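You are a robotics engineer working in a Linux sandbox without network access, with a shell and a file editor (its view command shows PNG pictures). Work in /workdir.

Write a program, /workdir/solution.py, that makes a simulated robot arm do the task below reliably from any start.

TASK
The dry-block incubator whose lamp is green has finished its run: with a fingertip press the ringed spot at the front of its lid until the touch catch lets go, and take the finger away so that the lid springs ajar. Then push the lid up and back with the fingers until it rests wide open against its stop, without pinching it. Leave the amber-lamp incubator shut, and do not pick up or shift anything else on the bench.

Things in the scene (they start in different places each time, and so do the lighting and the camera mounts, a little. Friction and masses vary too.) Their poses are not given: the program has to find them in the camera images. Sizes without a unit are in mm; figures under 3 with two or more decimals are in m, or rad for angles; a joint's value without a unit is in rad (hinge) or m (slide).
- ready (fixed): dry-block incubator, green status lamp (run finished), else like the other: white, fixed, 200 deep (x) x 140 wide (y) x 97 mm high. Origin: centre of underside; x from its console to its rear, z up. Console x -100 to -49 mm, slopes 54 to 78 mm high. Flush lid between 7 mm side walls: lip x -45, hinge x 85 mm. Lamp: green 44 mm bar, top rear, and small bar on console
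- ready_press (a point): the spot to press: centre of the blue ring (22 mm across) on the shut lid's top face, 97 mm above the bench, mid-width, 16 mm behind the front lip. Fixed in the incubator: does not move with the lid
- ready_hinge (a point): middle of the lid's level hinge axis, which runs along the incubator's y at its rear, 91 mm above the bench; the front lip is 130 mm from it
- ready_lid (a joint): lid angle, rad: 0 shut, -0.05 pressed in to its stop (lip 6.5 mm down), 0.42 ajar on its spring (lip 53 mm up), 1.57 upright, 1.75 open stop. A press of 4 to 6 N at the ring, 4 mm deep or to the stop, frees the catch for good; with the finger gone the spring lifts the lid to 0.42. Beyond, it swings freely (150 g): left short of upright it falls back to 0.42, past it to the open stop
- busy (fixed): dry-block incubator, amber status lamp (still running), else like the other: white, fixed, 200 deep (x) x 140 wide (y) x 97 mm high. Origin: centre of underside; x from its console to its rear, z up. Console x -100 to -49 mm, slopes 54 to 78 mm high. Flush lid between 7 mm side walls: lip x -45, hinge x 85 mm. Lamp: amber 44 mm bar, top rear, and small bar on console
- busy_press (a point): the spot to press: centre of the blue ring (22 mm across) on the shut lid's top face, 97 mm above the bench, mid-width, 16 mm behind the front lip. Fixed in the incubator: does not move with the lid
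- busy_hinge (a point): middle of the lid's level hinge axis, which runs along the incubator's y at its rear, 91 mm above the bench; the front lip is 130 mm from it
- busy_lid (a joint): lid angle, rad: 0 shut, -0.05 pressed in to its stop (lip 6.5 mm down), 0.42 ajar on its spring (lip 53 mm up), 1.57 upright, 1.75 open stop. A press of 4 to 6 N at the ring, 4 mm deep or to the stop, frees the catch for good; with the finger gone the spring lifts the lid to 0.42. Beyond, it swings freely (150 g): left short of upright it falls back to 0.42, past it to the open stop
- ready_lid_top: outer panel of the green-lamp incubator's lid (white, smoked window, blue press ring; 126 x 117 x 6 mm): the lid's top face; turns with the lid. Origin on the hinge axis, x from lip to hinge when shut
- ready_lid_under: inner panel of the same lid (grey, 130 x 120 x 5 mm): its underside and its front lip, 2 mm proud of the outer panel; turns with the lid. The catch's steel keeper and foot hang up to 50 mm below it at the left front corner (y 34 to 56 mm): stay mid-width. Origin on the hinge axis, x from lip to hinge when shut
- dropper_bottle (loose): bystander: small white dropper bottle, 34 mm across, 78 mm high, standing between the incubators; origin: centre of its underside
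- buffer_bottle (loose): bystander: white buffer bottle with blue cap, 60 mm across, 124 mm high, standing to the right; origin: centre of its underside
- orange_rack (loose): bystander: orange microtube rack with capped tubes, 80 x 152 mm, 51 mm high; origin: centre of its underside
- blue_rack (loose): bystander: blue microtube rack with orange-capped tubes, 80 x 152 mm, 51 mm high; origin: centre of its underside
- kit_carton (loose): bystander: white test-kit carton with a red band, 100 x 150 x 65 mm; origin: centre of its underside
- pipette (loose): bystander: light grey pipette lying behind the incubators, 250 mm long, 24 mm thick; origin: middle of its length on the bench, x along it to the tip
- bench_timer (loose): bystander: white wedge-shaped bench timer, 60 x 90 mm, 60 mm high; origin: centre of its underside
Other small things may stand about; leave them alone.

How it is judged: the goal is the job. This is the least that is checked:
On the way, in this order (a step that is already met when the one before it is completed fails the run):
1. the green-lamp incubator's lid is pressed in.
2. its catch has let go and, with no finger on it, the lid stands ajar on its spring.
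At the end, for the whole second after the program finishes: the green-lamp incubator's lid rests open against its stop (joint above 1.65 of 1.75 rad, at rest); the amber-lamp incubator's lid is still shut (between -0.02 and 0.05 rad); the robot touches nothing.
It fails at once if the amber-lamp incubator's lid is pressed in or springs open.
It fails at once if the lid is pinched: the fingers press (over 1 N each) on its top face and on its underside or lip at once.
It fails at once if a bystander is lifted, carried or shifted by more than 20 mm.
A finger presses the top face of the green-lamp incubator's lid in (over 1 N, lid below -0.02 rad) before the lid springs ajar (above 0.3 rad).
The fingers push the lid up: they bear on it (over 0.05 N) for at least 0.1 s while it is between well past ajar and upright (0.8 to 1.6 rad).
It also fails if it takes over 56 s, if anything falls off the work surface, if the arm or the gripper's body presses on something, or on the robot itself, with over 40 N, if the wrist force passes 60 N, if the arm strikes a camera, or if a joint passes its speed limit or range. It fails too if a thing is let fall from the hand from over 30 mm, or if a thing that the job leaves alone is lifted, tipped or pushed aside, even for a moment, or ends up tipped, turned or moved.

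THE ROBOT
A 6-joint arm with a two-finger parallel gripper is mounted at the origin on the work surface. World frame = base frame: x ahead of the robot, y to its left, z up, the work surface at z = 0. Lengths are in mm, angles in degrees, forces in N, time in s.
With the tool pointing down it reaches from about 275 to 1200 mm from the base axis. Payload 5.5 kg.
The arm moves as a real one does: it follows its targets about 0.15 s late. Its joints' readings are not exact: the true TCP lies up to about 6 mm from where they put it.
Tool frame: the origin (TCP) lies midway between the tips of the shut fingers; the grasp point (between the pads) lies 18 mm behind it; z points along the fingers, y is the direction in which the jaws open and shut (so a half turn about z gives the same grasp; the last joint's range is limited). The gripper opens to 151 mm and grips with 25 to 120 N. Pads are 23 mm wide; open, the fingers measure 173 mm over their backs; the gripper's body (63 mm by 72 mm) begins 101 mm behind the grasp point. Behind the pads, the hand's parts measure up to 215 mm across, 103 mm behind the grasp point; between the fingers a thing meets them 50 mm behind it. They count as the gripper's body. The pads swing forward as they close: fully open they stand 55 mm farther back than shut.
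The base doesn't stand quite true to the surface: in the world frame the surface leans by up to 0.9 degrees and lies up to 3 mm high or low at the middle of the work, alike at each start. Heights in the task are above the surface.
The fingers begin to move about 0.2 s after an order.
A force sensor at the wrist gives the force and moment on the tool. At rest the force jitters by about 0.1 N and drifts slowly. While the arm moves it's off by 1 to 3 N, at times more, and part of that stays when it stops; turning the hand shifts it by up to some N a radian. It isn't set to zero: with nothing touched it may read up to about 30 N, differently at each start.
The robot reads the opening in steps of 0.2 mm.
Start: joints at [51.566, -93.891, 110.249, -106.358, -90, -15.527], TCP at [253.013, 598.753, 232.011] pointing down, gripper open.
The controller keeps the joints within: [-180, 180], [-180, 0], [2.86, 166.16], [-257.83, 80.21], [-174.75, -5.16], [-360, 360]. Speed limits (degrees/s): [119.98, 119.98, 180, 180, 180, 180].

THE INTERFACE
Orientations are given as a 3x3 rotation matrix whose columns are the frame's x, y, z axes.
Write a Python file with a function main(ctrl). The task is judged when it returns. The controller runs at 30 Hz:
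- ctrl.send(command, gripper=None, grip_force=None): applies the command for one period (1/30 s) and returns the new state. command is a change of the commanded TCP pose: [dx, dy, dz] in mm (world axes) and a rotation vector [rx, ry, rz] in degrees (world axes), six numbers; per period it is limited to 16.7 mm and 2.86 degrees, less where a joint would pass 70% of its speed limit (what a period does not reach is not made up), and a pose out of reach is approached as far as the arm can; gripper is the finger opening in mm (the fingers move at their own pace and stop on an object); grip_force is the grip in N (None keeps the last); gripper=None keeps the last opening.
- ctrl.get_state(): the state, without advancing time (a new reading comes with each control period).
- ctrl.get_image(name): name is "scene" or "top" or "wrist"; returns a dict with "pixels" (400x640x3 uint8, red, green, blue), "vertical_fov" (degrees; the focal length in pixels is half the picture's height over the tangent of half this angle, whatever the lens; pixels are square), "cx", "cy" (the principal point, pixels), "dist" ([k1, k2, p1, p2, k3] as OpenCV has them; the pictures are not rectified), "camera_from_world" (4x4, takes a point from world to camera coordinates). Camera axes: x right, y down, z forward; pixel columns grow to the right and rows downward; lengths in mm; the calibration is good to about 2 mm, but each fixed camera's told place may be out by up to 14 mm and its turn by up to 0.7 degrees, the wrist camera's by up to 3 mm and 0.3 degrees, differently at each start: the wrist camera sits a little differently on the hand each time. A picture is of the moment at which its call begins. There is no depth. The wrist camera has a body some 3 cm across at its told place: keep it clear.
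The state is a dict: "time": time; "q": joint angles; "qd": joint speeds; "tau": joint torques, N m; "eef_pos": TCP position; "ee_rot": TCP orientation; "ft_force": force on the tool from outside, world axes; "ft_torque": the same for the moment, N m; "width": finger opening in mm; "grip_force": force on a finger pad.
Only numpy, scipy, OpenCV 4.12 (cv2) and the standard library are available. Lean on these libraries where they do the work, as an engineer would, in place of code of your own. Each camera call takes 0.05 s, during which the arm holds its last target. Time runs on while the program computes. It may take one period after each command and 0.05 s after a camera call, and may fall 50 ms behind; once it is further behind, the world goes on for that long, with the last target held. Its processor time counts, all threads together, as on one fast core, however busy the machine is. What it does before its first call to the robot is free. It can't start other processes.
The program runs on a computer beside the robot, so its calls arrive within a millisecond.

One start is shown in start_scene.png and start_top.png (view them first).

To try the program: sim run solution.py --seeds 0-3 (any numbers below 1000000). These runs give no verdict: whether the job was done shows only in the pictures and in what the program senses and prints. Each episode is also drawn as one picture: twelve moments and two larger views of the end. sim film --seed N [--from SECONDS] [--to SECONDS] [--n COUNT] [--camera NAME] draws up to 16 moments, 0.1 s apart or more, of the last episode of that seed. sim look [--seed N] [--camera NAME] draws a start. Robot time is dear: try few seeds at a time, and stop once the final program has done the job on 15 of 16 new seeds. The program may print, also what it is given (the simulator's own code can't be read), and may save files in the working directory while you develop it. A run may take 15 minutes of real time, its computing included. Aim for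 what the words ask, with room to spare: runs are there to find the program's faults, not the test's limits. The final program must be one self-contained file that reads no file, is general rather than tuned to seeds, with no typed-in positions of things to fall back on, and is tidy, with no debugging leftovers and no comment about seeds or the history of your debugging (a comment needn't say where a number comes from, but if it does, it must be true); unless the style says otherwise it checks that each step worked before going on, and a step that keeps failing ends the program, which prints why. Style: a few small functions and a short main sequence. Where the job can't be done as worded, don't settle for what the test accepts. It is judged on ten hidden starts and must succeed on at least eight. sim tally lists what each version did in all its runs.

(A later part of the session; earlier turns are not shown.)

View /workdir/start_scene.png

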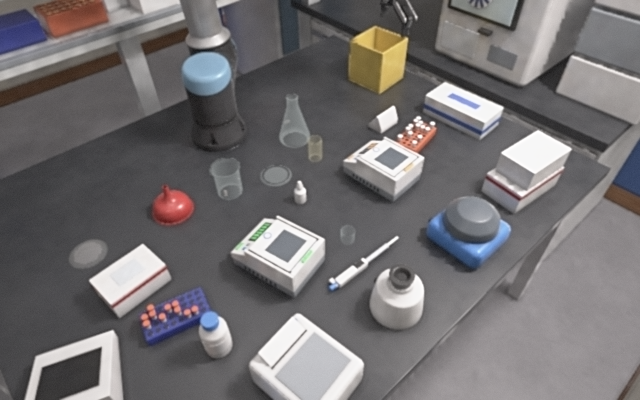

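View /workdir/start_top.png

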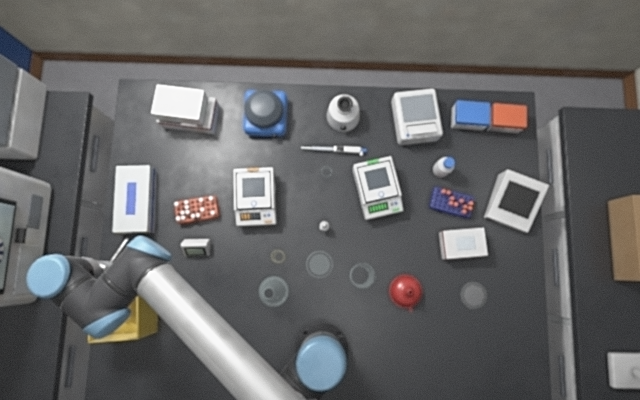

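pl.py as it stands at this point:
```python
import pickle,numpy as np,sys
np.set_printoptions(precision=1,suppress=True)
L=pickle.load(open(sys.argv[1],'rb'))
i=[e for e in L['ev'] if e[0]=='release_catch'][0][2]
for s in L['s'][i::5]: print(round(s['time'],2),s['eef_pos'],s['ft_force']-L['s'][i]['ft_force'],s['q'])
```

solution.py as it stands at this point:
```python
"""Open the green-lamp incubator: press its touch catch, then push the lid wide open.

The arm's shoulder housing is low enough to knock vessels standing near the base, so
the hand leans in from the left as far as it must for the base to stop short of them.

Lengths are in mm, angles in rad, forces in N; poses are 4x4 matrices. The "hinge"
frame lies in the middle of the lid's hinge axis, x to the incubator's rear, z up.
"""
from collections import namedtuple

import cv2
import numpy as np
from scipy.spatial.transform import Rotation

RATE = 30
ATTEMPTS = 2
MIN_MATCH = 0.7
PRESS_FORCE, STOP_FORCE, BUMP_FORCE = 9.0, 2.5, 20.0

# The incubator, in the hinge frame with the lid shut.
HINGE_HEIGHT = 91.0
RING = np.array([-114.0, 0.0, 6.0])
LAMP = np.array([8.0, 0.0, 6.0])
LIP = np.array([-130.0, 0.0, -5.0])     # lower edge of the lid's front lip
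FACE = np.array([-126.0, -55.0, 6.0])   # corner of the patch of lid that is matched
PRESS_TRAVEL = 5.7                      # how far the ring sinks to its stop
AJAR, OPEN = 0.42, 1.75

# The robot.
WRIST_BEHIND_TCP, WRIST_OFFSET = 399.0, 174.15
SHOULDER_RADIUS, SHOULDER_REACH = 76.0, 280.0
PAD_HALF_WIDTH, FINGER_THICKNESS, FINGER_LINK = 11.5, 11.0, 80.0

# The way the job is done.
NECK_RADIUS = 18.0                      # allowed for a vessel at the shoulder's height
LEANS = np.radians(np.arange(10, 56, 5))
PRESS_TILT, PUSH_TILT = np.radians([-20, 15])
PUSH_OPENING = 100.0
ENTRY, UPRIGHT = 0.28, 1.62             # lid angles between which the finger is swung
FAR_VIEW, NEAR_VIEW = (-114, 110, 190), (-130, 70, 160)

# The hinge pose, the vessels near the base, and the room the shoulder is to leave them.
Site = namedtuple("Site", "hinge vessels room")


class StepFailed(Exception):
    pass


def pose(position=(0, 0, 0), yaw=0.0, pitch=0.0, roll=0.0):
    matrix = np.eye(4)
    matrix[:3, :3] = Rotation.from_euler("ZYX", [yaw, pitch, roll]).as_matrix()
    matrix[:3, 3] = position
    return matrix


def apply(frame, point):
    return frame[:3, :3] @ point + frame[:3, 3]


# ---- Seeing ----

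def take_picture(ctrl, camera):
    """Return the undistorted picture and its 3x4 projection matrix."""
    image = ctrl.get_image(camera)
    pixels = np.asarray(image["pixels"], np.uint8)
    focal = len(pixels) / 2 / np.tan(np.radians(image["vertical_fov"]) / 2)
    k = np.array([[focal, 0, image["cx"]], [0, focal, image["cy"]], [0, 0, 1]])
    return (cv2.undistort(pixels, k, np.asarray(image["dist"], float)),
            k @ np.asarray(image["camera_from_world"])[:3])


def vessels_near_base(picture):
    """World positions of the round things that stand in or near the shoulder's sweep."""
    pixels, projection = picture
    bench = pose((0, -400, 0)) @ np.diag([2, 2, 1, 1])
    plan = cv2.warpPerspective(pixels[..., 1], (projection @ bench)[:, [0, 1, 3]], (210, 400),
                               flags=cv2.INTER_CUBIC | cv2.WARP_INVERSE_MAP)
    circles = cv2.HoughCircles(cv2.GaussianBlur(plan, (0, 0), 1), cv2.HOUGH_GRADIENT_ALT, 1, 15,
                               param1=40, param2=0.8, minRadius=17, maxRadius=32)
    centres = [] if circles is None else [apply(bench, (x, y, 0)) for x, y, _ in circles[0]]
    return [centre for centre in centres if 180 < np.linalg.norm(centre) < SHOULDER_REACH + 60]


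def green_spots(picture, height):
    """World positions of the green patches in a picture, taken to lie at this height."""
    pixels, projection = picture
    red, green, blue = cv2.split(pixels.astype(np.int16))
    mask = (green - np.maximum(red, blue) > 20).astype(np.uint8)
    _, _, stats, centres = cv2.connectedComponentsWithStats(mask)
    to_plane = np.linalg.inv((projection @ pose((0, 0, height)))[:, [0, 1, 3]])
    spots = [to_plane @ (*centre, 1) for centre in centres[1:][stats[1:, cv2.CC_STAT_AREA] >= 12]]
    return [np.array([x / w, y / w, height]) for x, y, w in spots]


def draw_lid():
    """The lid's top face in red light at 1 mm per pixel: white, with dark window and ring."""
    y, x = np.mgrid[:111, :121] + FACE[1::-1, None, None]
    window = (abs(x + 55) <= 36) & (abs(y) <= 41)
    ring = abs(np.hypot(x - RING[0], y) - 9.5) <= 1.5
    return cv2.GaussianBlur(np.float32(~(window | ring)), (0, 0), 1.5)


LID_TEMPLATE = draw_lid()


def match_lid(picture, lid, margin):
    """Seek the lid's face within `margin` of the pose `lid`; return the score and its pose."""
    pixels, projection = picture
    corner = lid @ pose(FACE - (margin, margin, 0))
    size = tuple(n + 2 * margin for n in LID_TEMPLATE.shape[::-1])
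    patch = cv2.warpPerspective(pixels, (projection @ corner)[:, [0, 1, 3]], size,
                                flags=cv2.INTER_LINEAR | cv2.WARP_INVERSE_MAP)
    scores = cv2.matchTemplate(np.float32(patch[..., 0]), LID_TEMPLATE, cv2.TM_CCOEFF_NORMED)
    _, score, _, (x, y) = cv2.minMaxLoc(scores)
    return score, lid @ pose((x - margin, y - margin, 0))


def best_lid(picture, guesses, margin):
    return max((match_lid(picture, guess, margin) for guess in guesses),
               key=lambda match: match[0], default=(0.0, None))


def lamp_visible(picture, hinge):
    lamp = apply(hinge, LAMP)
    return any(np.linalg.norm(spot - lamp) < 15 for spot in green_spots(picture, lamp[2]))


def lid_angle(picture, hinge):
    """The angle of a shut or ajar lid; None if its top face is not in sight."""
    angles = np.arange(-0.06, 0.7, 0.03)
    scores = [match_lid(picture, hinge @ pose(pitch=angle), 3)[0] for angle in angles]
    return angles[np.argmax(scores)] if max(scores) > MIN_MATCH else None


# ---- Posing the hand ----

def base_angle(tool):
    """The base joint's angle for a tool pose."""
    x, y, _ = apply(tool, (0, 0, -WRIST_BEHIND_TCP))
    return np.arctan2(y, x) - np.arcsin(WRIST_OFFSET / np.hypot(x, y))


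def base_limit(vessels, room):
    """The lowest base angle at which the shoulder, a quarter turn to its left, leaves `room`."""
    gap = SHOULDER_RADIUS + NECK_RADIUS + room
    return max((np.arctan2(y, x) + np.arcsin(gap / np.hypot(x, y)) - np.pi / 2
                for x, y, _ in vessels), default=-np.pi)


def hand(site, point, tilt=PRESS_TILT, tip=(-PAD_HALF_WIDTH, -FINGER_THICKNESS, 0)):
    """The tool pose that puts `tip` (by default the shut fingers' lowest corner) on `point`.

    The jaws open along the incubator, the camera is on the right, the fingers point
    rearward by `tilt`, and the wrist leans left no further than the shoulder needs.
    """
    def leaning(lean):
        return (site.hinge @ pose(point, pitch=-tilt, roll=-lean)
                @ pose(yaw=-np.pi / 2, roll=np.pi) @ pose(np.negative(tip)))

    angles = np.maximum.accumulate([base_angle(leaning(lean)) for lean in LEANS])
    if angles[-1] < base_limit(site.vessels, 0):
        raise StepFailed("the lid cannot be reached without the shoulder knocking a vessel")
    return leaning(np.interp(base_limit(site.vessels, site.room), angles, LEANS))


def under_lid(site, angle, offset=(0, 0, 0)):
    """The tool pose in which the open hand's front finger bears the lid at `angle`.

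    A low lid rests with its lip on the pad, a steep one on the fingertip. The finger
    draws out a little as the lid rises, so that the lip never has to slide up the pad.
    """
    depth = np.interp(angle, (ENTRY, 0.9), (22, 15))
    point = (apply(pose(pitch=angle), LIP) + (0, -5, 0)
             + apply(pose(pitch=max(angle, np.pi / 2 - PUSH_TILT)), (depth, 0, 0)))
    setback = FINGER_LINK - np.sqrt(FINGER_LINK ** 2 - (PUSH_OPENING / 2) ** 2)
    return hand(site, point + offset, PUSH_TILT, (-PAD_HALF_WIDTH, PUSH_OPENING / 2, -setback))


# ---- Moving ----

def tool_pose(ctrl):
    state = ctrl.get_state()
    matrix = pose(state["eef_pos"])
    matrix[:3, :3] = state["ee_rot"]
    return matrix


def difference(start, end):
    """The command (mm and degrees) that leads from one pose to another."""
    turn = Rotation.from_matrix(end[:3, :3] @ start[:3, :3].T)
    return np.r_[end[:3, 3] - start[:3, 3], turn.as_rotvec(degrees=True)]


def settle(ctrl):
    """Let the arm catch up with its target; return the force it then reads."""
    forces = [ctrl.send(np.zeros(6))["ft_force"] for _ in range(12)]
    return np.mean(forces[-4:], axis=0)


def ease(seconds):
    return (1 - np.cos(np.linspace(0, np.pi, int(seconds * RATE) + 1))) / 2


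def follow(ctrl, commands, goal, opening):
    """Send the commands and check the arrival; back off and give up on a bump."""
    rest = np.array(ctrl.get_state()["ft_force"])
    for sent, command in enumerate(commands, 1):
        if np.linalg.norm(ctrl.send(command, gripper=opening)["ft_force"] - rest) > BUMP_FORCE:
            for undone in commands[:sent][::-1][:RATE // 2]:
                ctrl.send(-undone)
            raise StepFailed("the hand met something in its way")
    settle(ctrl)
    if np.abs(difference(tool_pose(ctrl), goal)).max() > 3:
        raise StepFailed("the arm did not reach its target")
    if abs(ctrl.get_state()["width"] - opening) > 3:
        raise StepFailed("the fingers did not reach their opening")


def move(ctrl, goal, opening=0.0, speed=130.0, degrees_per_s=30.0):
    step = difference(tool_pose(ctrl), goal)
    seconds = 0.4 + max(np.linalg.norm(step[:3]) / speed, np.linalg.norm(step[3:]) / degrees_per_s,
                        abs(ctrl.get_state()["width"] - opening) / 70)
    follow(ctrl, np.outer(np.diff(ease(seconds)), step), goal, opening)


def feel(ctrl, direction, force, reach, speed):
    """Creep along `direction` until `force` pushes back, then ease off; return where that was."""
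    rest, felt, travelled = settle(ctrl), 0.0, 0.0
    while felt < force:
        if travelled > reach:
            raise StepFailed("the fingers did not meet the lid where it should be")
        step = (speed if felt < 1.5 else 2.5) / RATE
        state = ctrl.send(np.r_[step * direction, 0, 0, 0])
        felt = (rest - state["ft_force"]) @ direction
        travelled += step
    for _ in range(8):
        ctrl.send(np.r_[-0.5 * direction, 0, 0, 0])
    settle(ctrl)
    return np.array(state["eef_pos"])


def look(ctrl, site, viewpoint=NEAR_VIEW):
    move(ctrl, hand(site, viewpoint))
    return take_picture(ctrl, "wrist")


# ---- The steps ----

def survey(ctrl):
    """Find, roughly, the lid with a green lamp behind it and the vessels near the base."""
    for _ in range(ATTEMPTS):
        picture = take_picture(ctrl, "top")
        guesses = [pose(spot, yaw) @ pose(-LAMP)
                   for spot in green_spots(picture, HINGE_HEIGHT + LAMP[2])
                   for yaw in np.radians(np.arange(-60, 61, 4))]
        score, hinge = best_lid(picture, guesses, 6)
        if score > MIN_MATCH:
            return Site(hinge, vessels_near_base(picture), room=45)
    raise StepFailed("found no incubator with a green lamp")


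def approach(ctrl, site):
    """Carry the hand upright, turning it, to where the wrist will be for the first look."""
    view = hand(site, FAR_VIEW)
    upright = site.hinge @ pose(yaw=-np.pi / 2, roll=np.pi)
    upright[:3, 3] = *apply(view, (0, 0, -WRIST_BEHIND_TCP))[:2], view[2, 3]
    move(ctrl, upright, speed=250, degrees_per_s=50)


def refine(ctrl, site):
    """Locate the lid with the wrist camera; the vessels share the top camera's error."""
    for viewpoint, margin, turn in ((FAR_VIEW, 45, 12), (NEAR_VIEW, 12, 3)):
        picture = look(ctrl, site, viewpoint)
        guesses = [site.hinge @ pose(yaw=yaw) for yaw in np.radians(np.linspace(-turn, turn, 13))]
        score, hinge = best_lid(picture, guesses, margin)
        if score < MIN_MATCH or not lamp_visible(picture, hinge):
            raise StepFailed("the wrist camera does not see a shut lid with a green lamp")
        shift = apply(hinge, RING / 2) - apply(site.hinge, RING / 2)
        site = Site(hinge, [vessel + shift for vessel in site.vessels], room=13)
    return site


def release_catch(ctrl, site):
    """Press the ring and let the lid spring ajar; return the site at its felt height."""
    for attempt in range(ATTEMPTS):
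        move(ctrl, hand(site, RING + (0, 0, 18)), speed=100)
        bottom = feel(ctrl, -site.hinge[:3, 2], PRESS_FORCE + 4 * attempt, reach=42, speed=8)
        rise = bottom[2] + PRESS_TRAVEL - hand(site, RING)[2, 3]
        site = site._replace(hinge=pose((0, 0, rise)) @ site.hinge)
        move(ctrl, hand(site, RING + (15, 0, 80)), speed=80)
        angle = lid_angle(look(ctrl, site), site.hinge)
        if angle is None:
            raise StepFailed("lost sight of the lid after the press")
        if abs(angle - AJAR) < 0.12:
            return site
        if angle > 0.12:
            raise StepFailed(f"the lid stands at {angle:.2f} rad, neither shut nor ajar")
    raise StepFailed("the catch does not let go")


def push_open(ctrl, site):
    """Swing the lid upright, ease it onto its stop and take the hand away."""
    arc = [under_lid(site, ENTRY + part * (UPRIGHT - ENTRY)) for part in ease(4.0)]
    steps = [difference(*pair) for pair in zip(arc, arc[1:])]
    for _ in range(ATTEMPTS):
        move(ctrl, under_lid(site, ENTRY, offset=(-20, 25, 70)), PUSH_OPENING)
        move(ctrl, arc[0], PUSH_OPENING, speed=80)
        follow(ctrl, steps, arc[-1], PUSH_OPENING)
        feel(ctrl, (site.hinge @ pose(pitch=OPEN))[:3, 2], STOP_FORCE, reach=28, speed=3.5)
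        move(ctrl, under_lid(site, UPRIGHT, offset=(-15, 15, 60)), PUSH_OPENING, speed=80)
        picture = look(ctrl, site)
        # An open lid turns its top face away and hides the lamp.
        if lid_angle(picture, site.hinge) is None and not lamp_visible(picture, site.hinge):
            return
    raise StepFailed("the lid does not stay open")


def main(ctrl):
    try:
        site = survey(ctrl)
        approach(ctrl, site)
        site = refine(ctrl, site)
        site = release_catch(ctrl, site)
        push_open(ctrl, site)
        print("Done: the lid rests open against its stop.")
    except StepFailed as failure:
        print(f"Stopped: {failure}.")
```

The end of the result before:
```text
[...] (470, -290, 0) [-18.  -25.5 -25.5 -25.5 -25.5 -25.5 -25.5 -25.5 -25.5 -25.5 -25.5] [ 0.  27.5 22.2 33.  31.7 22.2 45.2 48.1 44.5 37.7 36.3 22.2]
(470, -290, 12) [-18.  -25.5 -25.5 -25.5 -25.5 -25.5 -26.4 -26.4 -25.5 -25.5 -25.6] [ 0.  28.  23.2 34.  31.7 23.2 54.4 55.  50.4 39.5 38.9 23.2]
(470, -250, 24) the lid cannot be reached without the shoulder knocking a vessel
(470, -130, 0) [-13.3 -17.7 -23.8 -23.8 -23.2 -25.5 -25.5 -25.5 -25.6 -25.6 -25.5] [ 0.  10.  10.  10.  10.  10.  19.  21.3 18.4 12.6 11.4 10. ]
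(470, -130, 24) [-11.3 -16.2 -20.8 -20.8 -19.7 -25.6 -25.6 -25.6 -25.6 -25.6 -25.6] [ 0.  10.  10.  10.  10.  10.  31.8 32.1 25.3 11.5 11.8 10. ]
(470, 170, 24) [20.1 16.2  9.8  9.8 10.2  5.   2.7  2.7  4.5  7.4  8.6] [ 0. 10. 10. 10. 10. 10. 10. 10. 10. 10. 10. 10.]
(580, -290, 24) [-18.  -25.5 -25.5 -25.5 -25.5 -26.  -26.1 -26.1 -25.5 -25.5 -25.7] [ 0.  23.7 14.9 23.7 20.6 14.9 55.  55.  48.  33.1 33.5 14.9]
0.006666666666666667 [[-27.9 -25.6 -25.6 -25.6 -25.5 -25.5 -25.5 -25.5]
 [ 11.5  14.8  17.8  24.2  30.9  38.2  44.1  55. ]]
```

```bash
cd /workdir; cat solution.py hook.py > dev.py; sim run dev.py --seeds 31; sim tally | tail -1
```

```text
seed 31: ran (39.28 s, 0.07 s of it while the program computed)
  peaks (forces smoothed over 0.04 s; joint_speed as a share of its limit): {'wrist_N': 10.48, 'joint_speed': 0.32}
  printed:
    0.1 match 0.97 [ 552.4 -271.9   97. ] 0.0
    6.1 match 0.99 [ 531.1 -278.2   97. ] -2.0
    7.5 match 0.99 [ 531.1 -278.2   97. ] -2.0
    15.6 feel travel 20.1 Fmax 10.7
    19.1 lid_angle 0.42
      ring z 97.2 vessels [array([300.7,  13.7,   0. ]), array([198.7, 179.7,   0. ]), array([ 262.7, -144.3,    0. ])] limit -24.3
    27.5 follow travel 159.3 Fmax 2.1
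    34.0 feel travel 15.1 Fmax 3.7
    38.0 lid_angle None
    Done: the lid rests open against its stop.
    q [ -24.3 -106.6  102.4 -174.1 -123.7  -15.5] [ 51.6 -84.3 140.3 -88.2 -90.   69.2] lean 44.0
seed 31 drawn, picture: /workdir/pics/film_26_31.png
1 run
The program as it stands hasn't run.
```

```bash
cd /workdir; sim tally | tail -2; sim film --seed 31 --from 12 --to 36 --n 16 --camera wrist; python3 pl.py $(ls d/log* | tail -1) | cut -c1-70 | sed -n '12,100p'
```

View /workdir/pics/film_26_31.png

```text
version 7, dev.py: 1 runs, on seeds 31; peak wrist force 10 N, highest fall 0 mm, largest shift of a thing to be left alone 0 mm
The program as it stands hasn't run.
picture: /workdir/pics/part_24_31.png
21.03 [ 554.  -278.4  178.1] [-0.   0.4 -0.5] [ -24.2  -98.7  138.3 -1
21.2 [ 554.4 -278.9  177.7] [-0.1  0.4 -0.1] [ -24.2  -98.6  138.5 -15
21.37 [ 554.5 -278.9  177.7] [-0.   0.4  0.1] [ -24.2  -98.6  138.5 -1
21.53 [ 554.6 -279.1  177.4] [-0.1  0.2  0.6] [ -24.2  -98.5  138.6 -1
21.7 [ 555.7 -280.5  173.6] [-0.5  0.7  0.4] [ -24.2  -97.9  138.7 -16
21.87 [ 557.9 -283.6  165.6] [0.1 0.5 0.4] [ -24.2  -96.7  139.  -161.
22.03 [ 561.1 -287.9  154. ] [-0.6 -0.1  0.7] [ -24.2  -94.8  139.4 -1
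22.2 [ 564.7 -292.9  140.8] [-0.3  1.3  0.2] [ -24.2  -92.7  139.7 -16
22.37 [ 568.1 -297.7  128. ] [-0.4  0.9  0. ] [ -24.2  -90.5  140.  -1
22.53 [ 570.9 -301.6  117.5] [-0.3  0.7  0.1] [ -24.2  -88.7  140.2 -1
22.7 [ 572.6 -304.1  111. ] [-0.   0.9 -0.5] [ -24.2  -87.5  140.3 -17
22.87 [ 573.2 -304.8  108.9] [0.1 0.4 0.1] [ -24.2  -87.1  140.3 -174.
23.03 [ 573.3 -304.9  108.7] [-0.1  0.4  0.2] [ -24.2  -87.1  140.3 -1
23.2 [ 573.3 -304.9  108.7] [-0.1  0.3 -0.2] [ -24.2  -87.1  140.3 -17
23.37 [ 573.4 -304.9  109.3] [0.1 0.5 0.1] [ -24.2  -87.2  140.3 -174.
23.53 [ 573.9 -304.9  111.3] [-0.2  0.5 -0.3] [ -24.2  -87.4  140.2 -1
23.7 [ 574.7 -305.   114.8] [ 0.1  0.4 -0.5] [ -24.2  -87.7  139.9 -17
23.87 [ 576.  -305.   119.7] [-0.3  0.7 -0.2] [ -24.2  -88.2  139.6 -1
24.03 [ 578.  -305.1  125.8] [-0.5  0.4  0.3] [ -24.2  -88.8  139.1 -1
24.2 [ 580.6 -305.1  133. ] [-0.7  0.4 -0.9] [ -24.2  -89.5  138.5 -16
24.37 [ 584.1 -305.2  141. ] [-0.8  0.3 -0.3] [ -24.2  -90.2  137.8 -1
24.53 [ 588.6 -305.3  149.7] [-0.8  0.1 -1. ] [ -24.3  -90.8  136.9 -1
24.7 [ 594.1 -305.5  158.7] [-0.4  0.6 -0.6] [ -24.3  -91.4  135.9 -16
24.87 [ 600.6 -305.6  167.7] [-0.3  0.4 -1.1] [ -24.3  -91.9  134.7 -1
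25.03 [ 608.1 -305.8  176.5] [-0.6  0.  -0.9] [ -24.3  -92.2  133.5 -1
25.2 [ 616.5 -306.1  184.3] [-1.1  1.1 -0.2] [ -24.2  -92.3  132.1 -15
25.37 [ 625.7 -306.3  190.9] [-1.2  1.4 -0.6] [ -24.2  -92.2  130.8 -1
25.53 [ 635.3 -306.6  196.6] [-1.1  0.6  0.1] [ -24.3  -92.   129.4 -1
25.7 [ 645.1 -306.9  201.2] [-1.   1.5  0.6] [ -24.3  -91.7  128.1 -15
25.87 [ 654.7 -307.1  204.9] [-0.4  1.1 -0. ] [ -24.3  -91.3  126.9 -1
26.03 [ 663.4 -307.3  207.5] [-0.5  0.9 -0. ] [ -24.3  -90.8  125.8 -1
26.2 [ 671.1 -307.5  209.2] [-0.2  0.2  0.2] [ -24.3  -90.4  124.8 -15
26.37 [ 677.9 -307.7  210.3] [-0.5  0.5  0.3] [ -24.3  -90.   124.  -1
26.53 [ 683.7 -307.9  210.8] [0.1 0.4 0. ] [ -24.3  -89.6  123.4 -150.
26.7 [ 688.4 -308.   211.1] [-0.6  0.7 -0. ] [ -24.3  -89.3  122.8 -15
26.87 [ 691.9 -308.1  211.2] [-0.4  0.4  0.2] [ -24.3  -89.   122.4 -1
27.03 [ 694.2 -308.2  211.2] [-0.1  0.4  0.1] [ -24.3  -88.9  122.2 -1
27.2 [ 695.2 -308.2  211.1] [-0.1  0.5 -0. ] [ -24.3  -88.8  122.1 -15
27.37 [ 695.3 -308.2  211.1] [-0.1  0.3  0. ] [ -24.3  -88.8  122.1 -1
27.53 [ 695.3 -308.2  211.1] [-0.3  0.3 -0.1] [ -24.3  -88.8  122.1 -1
27.7 [ 695.3 -308.2  211.1] [-0.1  0.4 -0. ] [ -24.3  -88.8  122.1 -15
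27.87 [ 695.3 -308.2  211.1] [-0.2  0.2  0. ] [ -24.3  -88.8  122.1 -1
28.03 [ 695.4 -308.1  211.1] [-0.1  0.3 -0.2] [ -24.3  -88.8  122.  -1
28.2 [ 695.9 -308.2  211. ] [-0.1  0.4  0.1] [ -24.2  -88.7  122.  -15
28.37 [ 696.5 -308.2  210.9] [-0.1  0.4 -0.1] [ -24.2  -88.7  122.  -1
28.53 [ 697.  -308.2  210.8] [-0.5  0.2  0. ] [ -24.2  -88.6  121.9 -1
28.7 [ 697.6 -308.2  210.7] [-0.1  0.6  0.1] [ -24.2  -88.5  121.9 -15
28.87 [ 698.2 -308.3  210.6] [-0.2  0.4 -0.1] [ -24.2  -88.5  121.8 -1
29.03 [ 698.8 -308.3  210.5] [-0.4  0.1  0.2] [ -24.1  -88.4  121.8 -1
29.2 [ 699.3 -308.3  210.4] [-0.1  0.4 -0.1] [ -24.1  -88.4  121.7 -15
29.37 [ 699.9 -308.3  210.3] [-0.2  0.2 -0. ] [ -24.1  -88.3  121.7 -1
29.53 [ 700.5 -308.3  210.2] [-0.3  0.2  0.2] [ -24.1  -88.3  121.6 -1
29.7 [ 701.1 -308.4  210.1] [-0.3  0.  -0. ] [ -24.1  -88.2  121.5 -15
29.87 [ 701.6 -308.4  210. ] [-0.3  0.3 -0. ] [ -24.   -88.1  121.5 -1
30.03 [ 702.2 -308.4  209.9] [-0.1  0.2  0. ] [ -24.   -88.1  121.4 -1
30.2 [ 702.8 -308.4  209.8] [-0.2  0.  -0. ] [ -24.   -88.   121.4 -15
30.37 [ 703.4 -308.4  209.7] [-0.4  0.4  0.1] [ -24.   -88.   121.3 -1
30.53 [ 703.9 -308.5  209.6] [0.  0.1 0.1] [ -24.   -87.9  121.3 -150.
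30.7 [ 704.5 -308.5  209.4] [-0.2  0.2 -0.1] [ -23.9  -87.8  121.2 -15
30.87 [ 705.1 -308.5  209.4] [-0.4  0.2 -0.1] [ -23.9  -87.8  121.2 -1
31.03 [ 705.7 -308.5  209.3] [-0.1  0.3  0.1] [ -23.9  -87.7  121.1 -1
31.2 [ 706.2 -308.5  209.1] [-0.3  0.3  0.2] [ -23.9  -87.7  121.1 -15
31.37 [ 706.8 -308.5  209. ] [-0.6  0.2  0.1] [ -23.9  -87.6  121.  -1
31.53 [ 707.4 -308.6  208.9] [-0.1  0.5  0.1] [ -23.8  -87.5  121.  -1
31.7 [ 707.9 -308.6  208.8] [-0.4  0.4  0. ] [ -23.8  -87.5  120.9 -15
31.87 [ 708.5 -308.6  208.7] [-0.3  0.3  0. ] [ -23.8  -87.4  120.9 -1
32.03 [ 709.1 -308.6  208.6] [-0.2  0.2 -0. ] [ -23.8  -87.4  120.8 -1
32.2 [ 709.7 -308.7  208.5] [-0.   0.4 -0.1] [ -23.8  -87.3  120.8 -15
32.37 [ 710.2 -308.7  208.4] [0.1 0.4 0. ] [ -23.7  -87.3  120.7 -150.
32.53 [ 710.8 -308.7  208.3] [-0.3  0.4 -0.2] [ -23.7  -87.2  120.7 -1
32.7 [ 711.4 -308.7  208.2] [-0.3  0.2  0.1] [ -23.7  -87.1  120.6 -15
32.87 [ 712.  -308.7  208.1] [-0.2  0.3  0.1] [ -23.7  -87.1  120.6 -1
33.03 [ 712.5 -308.8  208. ] [-0.3  0.5 -0. ] [ -23.7  -87.   120.5 -1
33.2 [ 713.1 -308.8  207.9] [-0.9  0.3  0.1] [ -23.6  -87.   120.5 -15
33.37 [ 713.5 -308.8  207.7] [-2.9  0.6  1. ] [ -23.6  -86.9  120.4 -1
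33.53 [ 713.2 -308.9  207.8] [-0.7  0.4  0.2] [ -23.6  -86.9  120.5 -1
33.7 [ 711.2 -308.7  208.2] [-0.3  0.5  0.1] [ -23.7  -87.2  120.6 -15
33.87 [ 710.3 -308.7  208.4] [ 0.1  0.3 -0.1] [ -23.7  -87.3  120.7 -1
34.03 [ 710.2 -308.7  208.4] [-0.1  0.5 -0.2] [ -23.7  -87.3  120.7 -1
34.2 [ 709.9 -308.5  208.8] [-0.   0.1 -0.3] [ -23.7  -87.3  120.7 -14
34.37 [ 708.1 -307.6  212.4] [ 0.   0.  -0.5] [ -23.8  -87.7  120.7 -1
34.53 [ 704.4 -305.5  220.5] [-0.1  0.4 -0.2] [ -23.8  -88.6  120.6 -1
34.7 [ 699.2 -302.6  231.8] [-0.2  0.2 -0. ] [ -23.9  -89.9  120.4 -14
34.87 [ 693.3 -299.3  244.4] [-0.7  0.4 -0. ] [ -24.   -91.3  120.2 -1
35.03 [ 687.9 -296.2  256.1] [ 0.2  0.2 -0.1] [ -24.1  -92.5  119.9 -1
35.2 [ 683.7 -293.9  265.1] [-0.   0.2 -0.3] [ -24.2  -93.5  119.7 -14
35.37 [ 681.5 -292.7  269.8] [-0.3  0.5  0.2] [ -24.3  -93.9  119.6 -1
35.53 [ 681.  -292.5  270.6] [0.1 0.4 0.1] [ -24.3  -94.   119.5 -141.
35.7 [ 681.  -292.4  270.6] [-0.2  0.3  0. ] [ -24.3  -94.   119.5 -14
```

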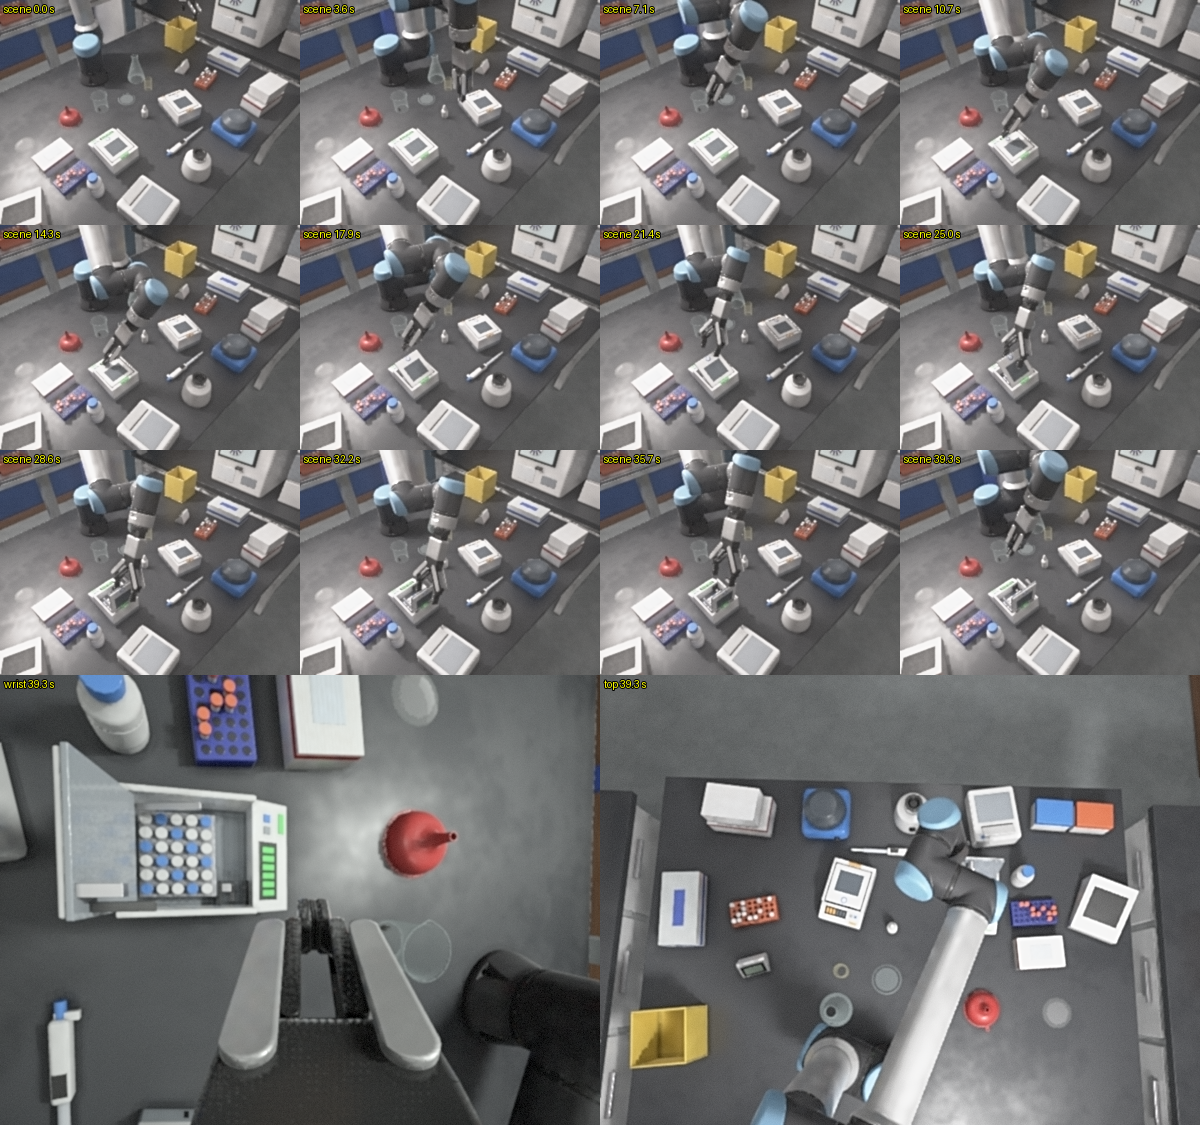

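View /workdir/pics/part_24_31.png

```bash
cd /workdir; sed -i 's/ENTRY, UPRIGHT = 0.28, 1.62/ENTRY, UPRIGHT = 0.28, 1.65/; s/reach=28, speed=3.5/reach=25, speed=4/' solution.py; cat > t9.py <<'E'
import cv2,numpy as np,pickle
import solution as S
im0=pickle.load(open('d/p0.pkl','rb'))['top'][0]
class C:
    def get_image(s,n): return s.im
c=C();R=[]
for k,f in enumerate(open('looks.txt').read().split()):
    c.im=dict(im0,pixels=cv2.imread(f)[...,::-1].copy());s=S.survey(c)
    v=max(s.vessels,key=lambda v:v[1]);sh=np.array([204.6,180,0])-v;assert np.linalg.norm(sh)<70
    h=S.pose(sh)@s.hinge;s=S.Site(h,[v+sh],13)
    try: l=np.degrees(np.arcsin(-(h[:3,1]@S.under_lid(s,.28)[:3,2])))
    except S.StepFailed: l=99
    R.append((k+10,l,*S.apply(h,S.RING)[:2],np.degrees(np.arctan2(h[1,0],h[0,0]))))
R=np.array(R);np.set_printoptions(precision=1,suppress=True)
print(R[np.argsort(-R[:,1])[:10]],(R[:,3]<0).sum(),R[R[:,3]<0].min(0),R[R[:,3]<0].max(0))
E
python3 t9.py
```

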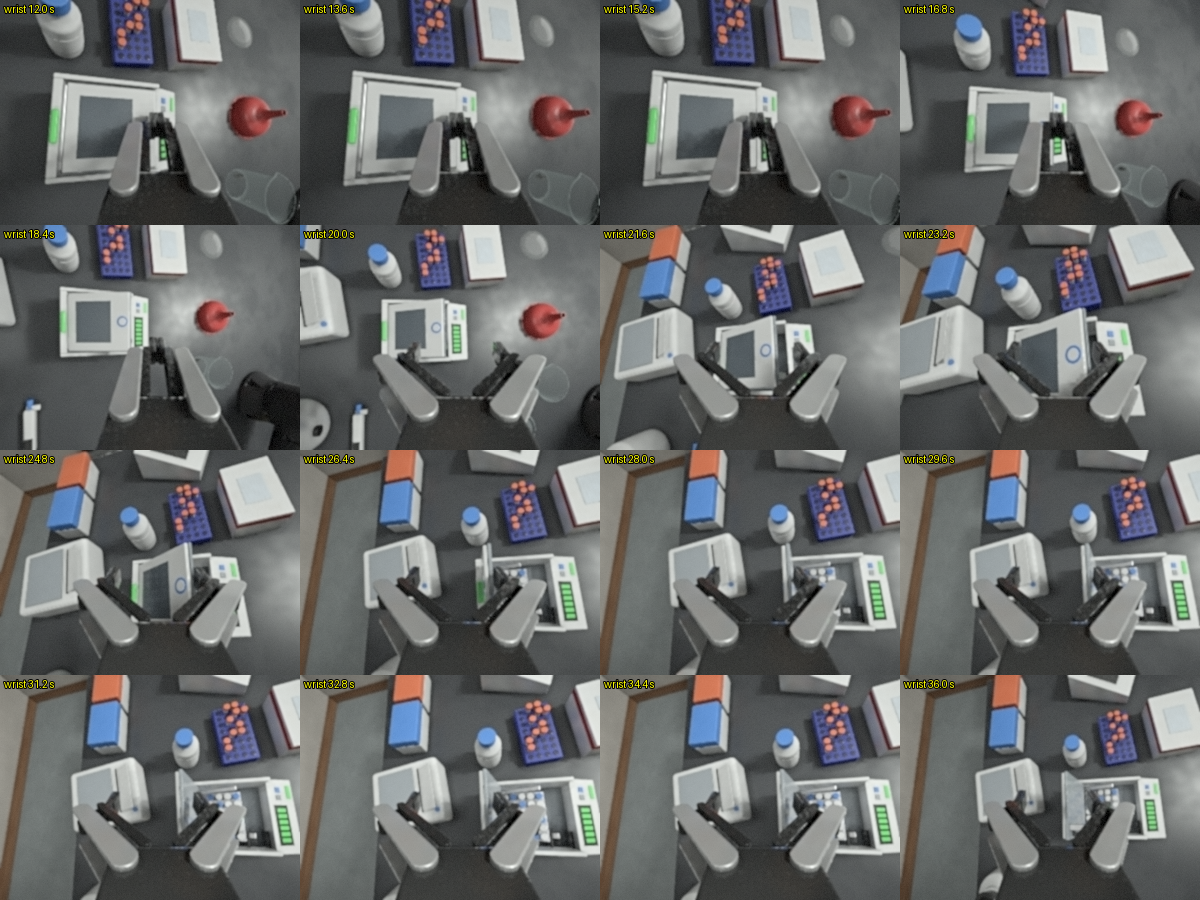

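```text
[[  35.    99.   488.5 -300.4   20. ]
 [  73.    99.   479.6 -289.3   20. ]
 [ 115.    55.   477.2 -282.2   16. ]
 [ 103.    49.5  553.6 -283.8   16. ]
 [  88.    46.6  520.2 -282.     8. ]
 [  99.    46.   515.6 -233.3   20. ]
 [  20.    43.2  500.8 -278.5    0. ]
 [  60.    42.9  536.4 -228.5   20. ]
 [  53.    42.7  488.4 -204.8   20. ]
 [  78.    42.6  505.2 -227.2   16. ]] 71 [  12.    15.   462.6 -300.4  -24. ] [ 148.    99.   564.8 -145.7   20. ]
```

```bash
cd /workdir; cat solution.py hook.py > dev.py; sim run dev.py --seeds 115; sim tally | tail -2|head -1;  python3 pl.py $(ls d/log* | tail -1) | cut -c1-50 | sed -n '12,60p'; sim film --seed 115 --from 23.5 --to 28 --n 4 --camera wrist;sim film --seed 115 --from 23.5 --to 28 --n 4 --camera scene
```

```text
seed 115: ran (37.21 s, 0.12 s of it while the program computed)
  peaks (forces smoothed over 0.04 s; joint_speed as a share of its limit): {'wrist_N': 14.31, 'joint_speed': 0.39}
  printed:
    0.1 match 0.98 [ 470.1 -274.1   97. ] 16.0
    6.3 match 1.00 [ 474.9 -277.1   97. ] 14.0
    7.5 match 1.00 [ 474.9 -277.1   97. ] 14.5
    15.5 feel travel 18.9 Fmax 12.1
    19.0 lid_angle 0.42
      ring z 98.4 vessels [array([305.2,   9.6,   0. ]), array([203.2, 177.6,   0. ]), array([ 269.2, -144.4,    0. ])] limit -25.5
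    27.6 follow travel 161.1 Fmax 13.4
    32.0 feel travel 9.2 Fmax 3.8
    35.9 lid_angle None
    Done: the lid rests open against its stop.
    q [ -25.5 -114.   110.2 -211.1 -125.7  -15.5] [ 51.6 -82.  154.2 -96.2 -90.   57.7] lean 56.0
seed 115 drawn, picture: /workdir/pics/film_27_115.png
1 run
version 8, dev.py: 1 runs, on seeds 115; peak wrist force 14 N, highest fall 0 mm, largest shift of a thing to be left alone 0 mm
20.96 [ 494.2 -270.8  186.6] [ 0.2  0.4 -0.4] [ -2
21.12 [ 495.9 -272.2  184.2] [ 0.1  0.3 -0.5] [ -2
21.29 [ 496.3 -272.5  184. ] [ 0.2  0.4 -0.3] [ -2
21.46 [ 496.4 -272.5  184.1] [-0.1  0.4  0.2] [ -2
21.62 [ 496.6 -272.6  183.7] [-0.2  0.4  0.2] [ -2
21.79 [ 498.  -273.7  180. ] [0.  0.3 0.3] [ -25.4
21.96 [ 501.1 -276.   171.8] [-0.2 -0.  -0.4] [ -2
22.12 [ 505.3 -279.2  160.2] [-0.   0.6  0.1] [ -2
22.29 [ 510.2 -282.9  147. ] [-0.2  0.2 -0.2] [ -2
22.46 [ 514.9 -286.4  134. ] [ 0.1  0.3 -0.2] [ -2
22.62 [ 518.7 -289.3  123.4] [ 0.3  0.6 -0.5] [ -2
22.79 [ 520.3 -291.5  117. ] [-11.8  -2.5   5.8] [
22.96 [ 520.9 -292.1  114.9] [-11.   -2.7   5.9] [
23.12 [ 521.1 -292.1  114.7] [-10.6  -2.9   5.7] [
23.29 [ 521.1 -292.1  114.7] [-10.9  -2.8   5.6] [
23.46 [ 521.3 -292.   115.3] [-9.2 -2.1  4.7] [ -2
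23.62 [ 522.1 -291.8  117.4] [-5.4 -1.2  3.3] [ -2
23.79 [ 523.3 -291.5  120.9] [-1.2 -0.2  1.1] [ -2
23.96 [ 524.7 -291.1  125.7] [-0.4 -0.3 -0.2] [ -2
24.12 [ 526.6 -290.5  131.9] [ 0.1  0.2 -0.3] [ -2
24.29 [ 529.3 -289.8  139.1] [ 0.1  0.1 -1.7] [ -2
24.46 [ 532.8 -288.9  147.2] [-0.5  0.1 -1. ] [ -2
24.62 [ 537.4 -287.7  155.9] [-0.4  0.6 -1.3] [ -2
24.79 [ 542.9 -286.3  164.9] [-0.7  0.3 -1.5] [ -2
24.96 [ 549.5 -284.5  173.8] [-0.4  0.1 -0.9] [ -2
25.12 [ 557.  -282.5  182.5] [-0.6  0.6 -1. ] [ -2
25.29 [ 565.5 -280.3  190. ] [-0.7  0.   0.1] [ -2
25.46 [ 574.8 -277.8  196.3] [-0.1  0.8 -1. ] [ -2
25.62 [ 584.4 -275.2  201.6] [-1.1  0.6 -0. ] [ -2
25.79 [ 594.3 -272.5  206. ] [-0.6  0.2 -0.9] [ -2
25.96 [ 603.9 -269.9  209.2] [-0.6  0.4 -0.5] [ -2
26.12 [ 612.3 -267.6  211.4] [-0.9 -0.2 -0.3] [ -2
26.29 [ 619.9 -265.6  212.8] [-0.4 -0.1 -0.4] [ -2
26.46 [ 626.7 -263.7  213.5] [-0.5  0.1 -0.1] [ -2
26.62 [ 632.5 -262.1  213.8] [-0.2  0.1 -0.3] [ -2
26.79 [ 637.1 -260.8  213.8] [-0.5 -0.   0.2] [ -2
26.96 [ 640.7 -259.9  213.7] [-0.4  0.2  0. ] [ -2
27.12 [ 642.9 -259.2  213.6] [-0.3  0.1 -0.1] [ -2
27.29 [ 643.9 -259.   213.5] [-0.2  0.   0. ] [ -2
27.46 [ 644.  -258.9  213.5] [-0.3  0.1 -0. ] [ -2
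27.62 [ 644.  -258.9  213.5] [-0.2  0.2  0.1] [ -2
27.79 [ 644.  -258.9  213.5] [ 0.1  0.1 -0. ] [ -2
27.96 [ 644.  -258.9  213.5] [-0.2  0.2  0.1] [ -2
28.12 [ 644.1 -258.8  213.5] [-0.4  0.2  0. ] [ -2
28.29 [ 644.6 -258.7  213.4] [-0.4 -0.1 -0.1] [ -2
28.46 [ 645.3 -258.6  213.3] [-0.3  0.1  0. ] [ -2
28.62 [ 645.9 -258.4  213.2] [ 0.  -0.1  0.1] [ -2
28.79 [ 646.5 -258.3  213. ] [-0.1  0.2 -0.1] [ -2
28.96 [ 647.2 -258.1  212.9] [-0.   0.   0.1] [ -2
picture: /workdir/pics/part_25_115.png
picture: /workdir/pics/part_26_115.png
```

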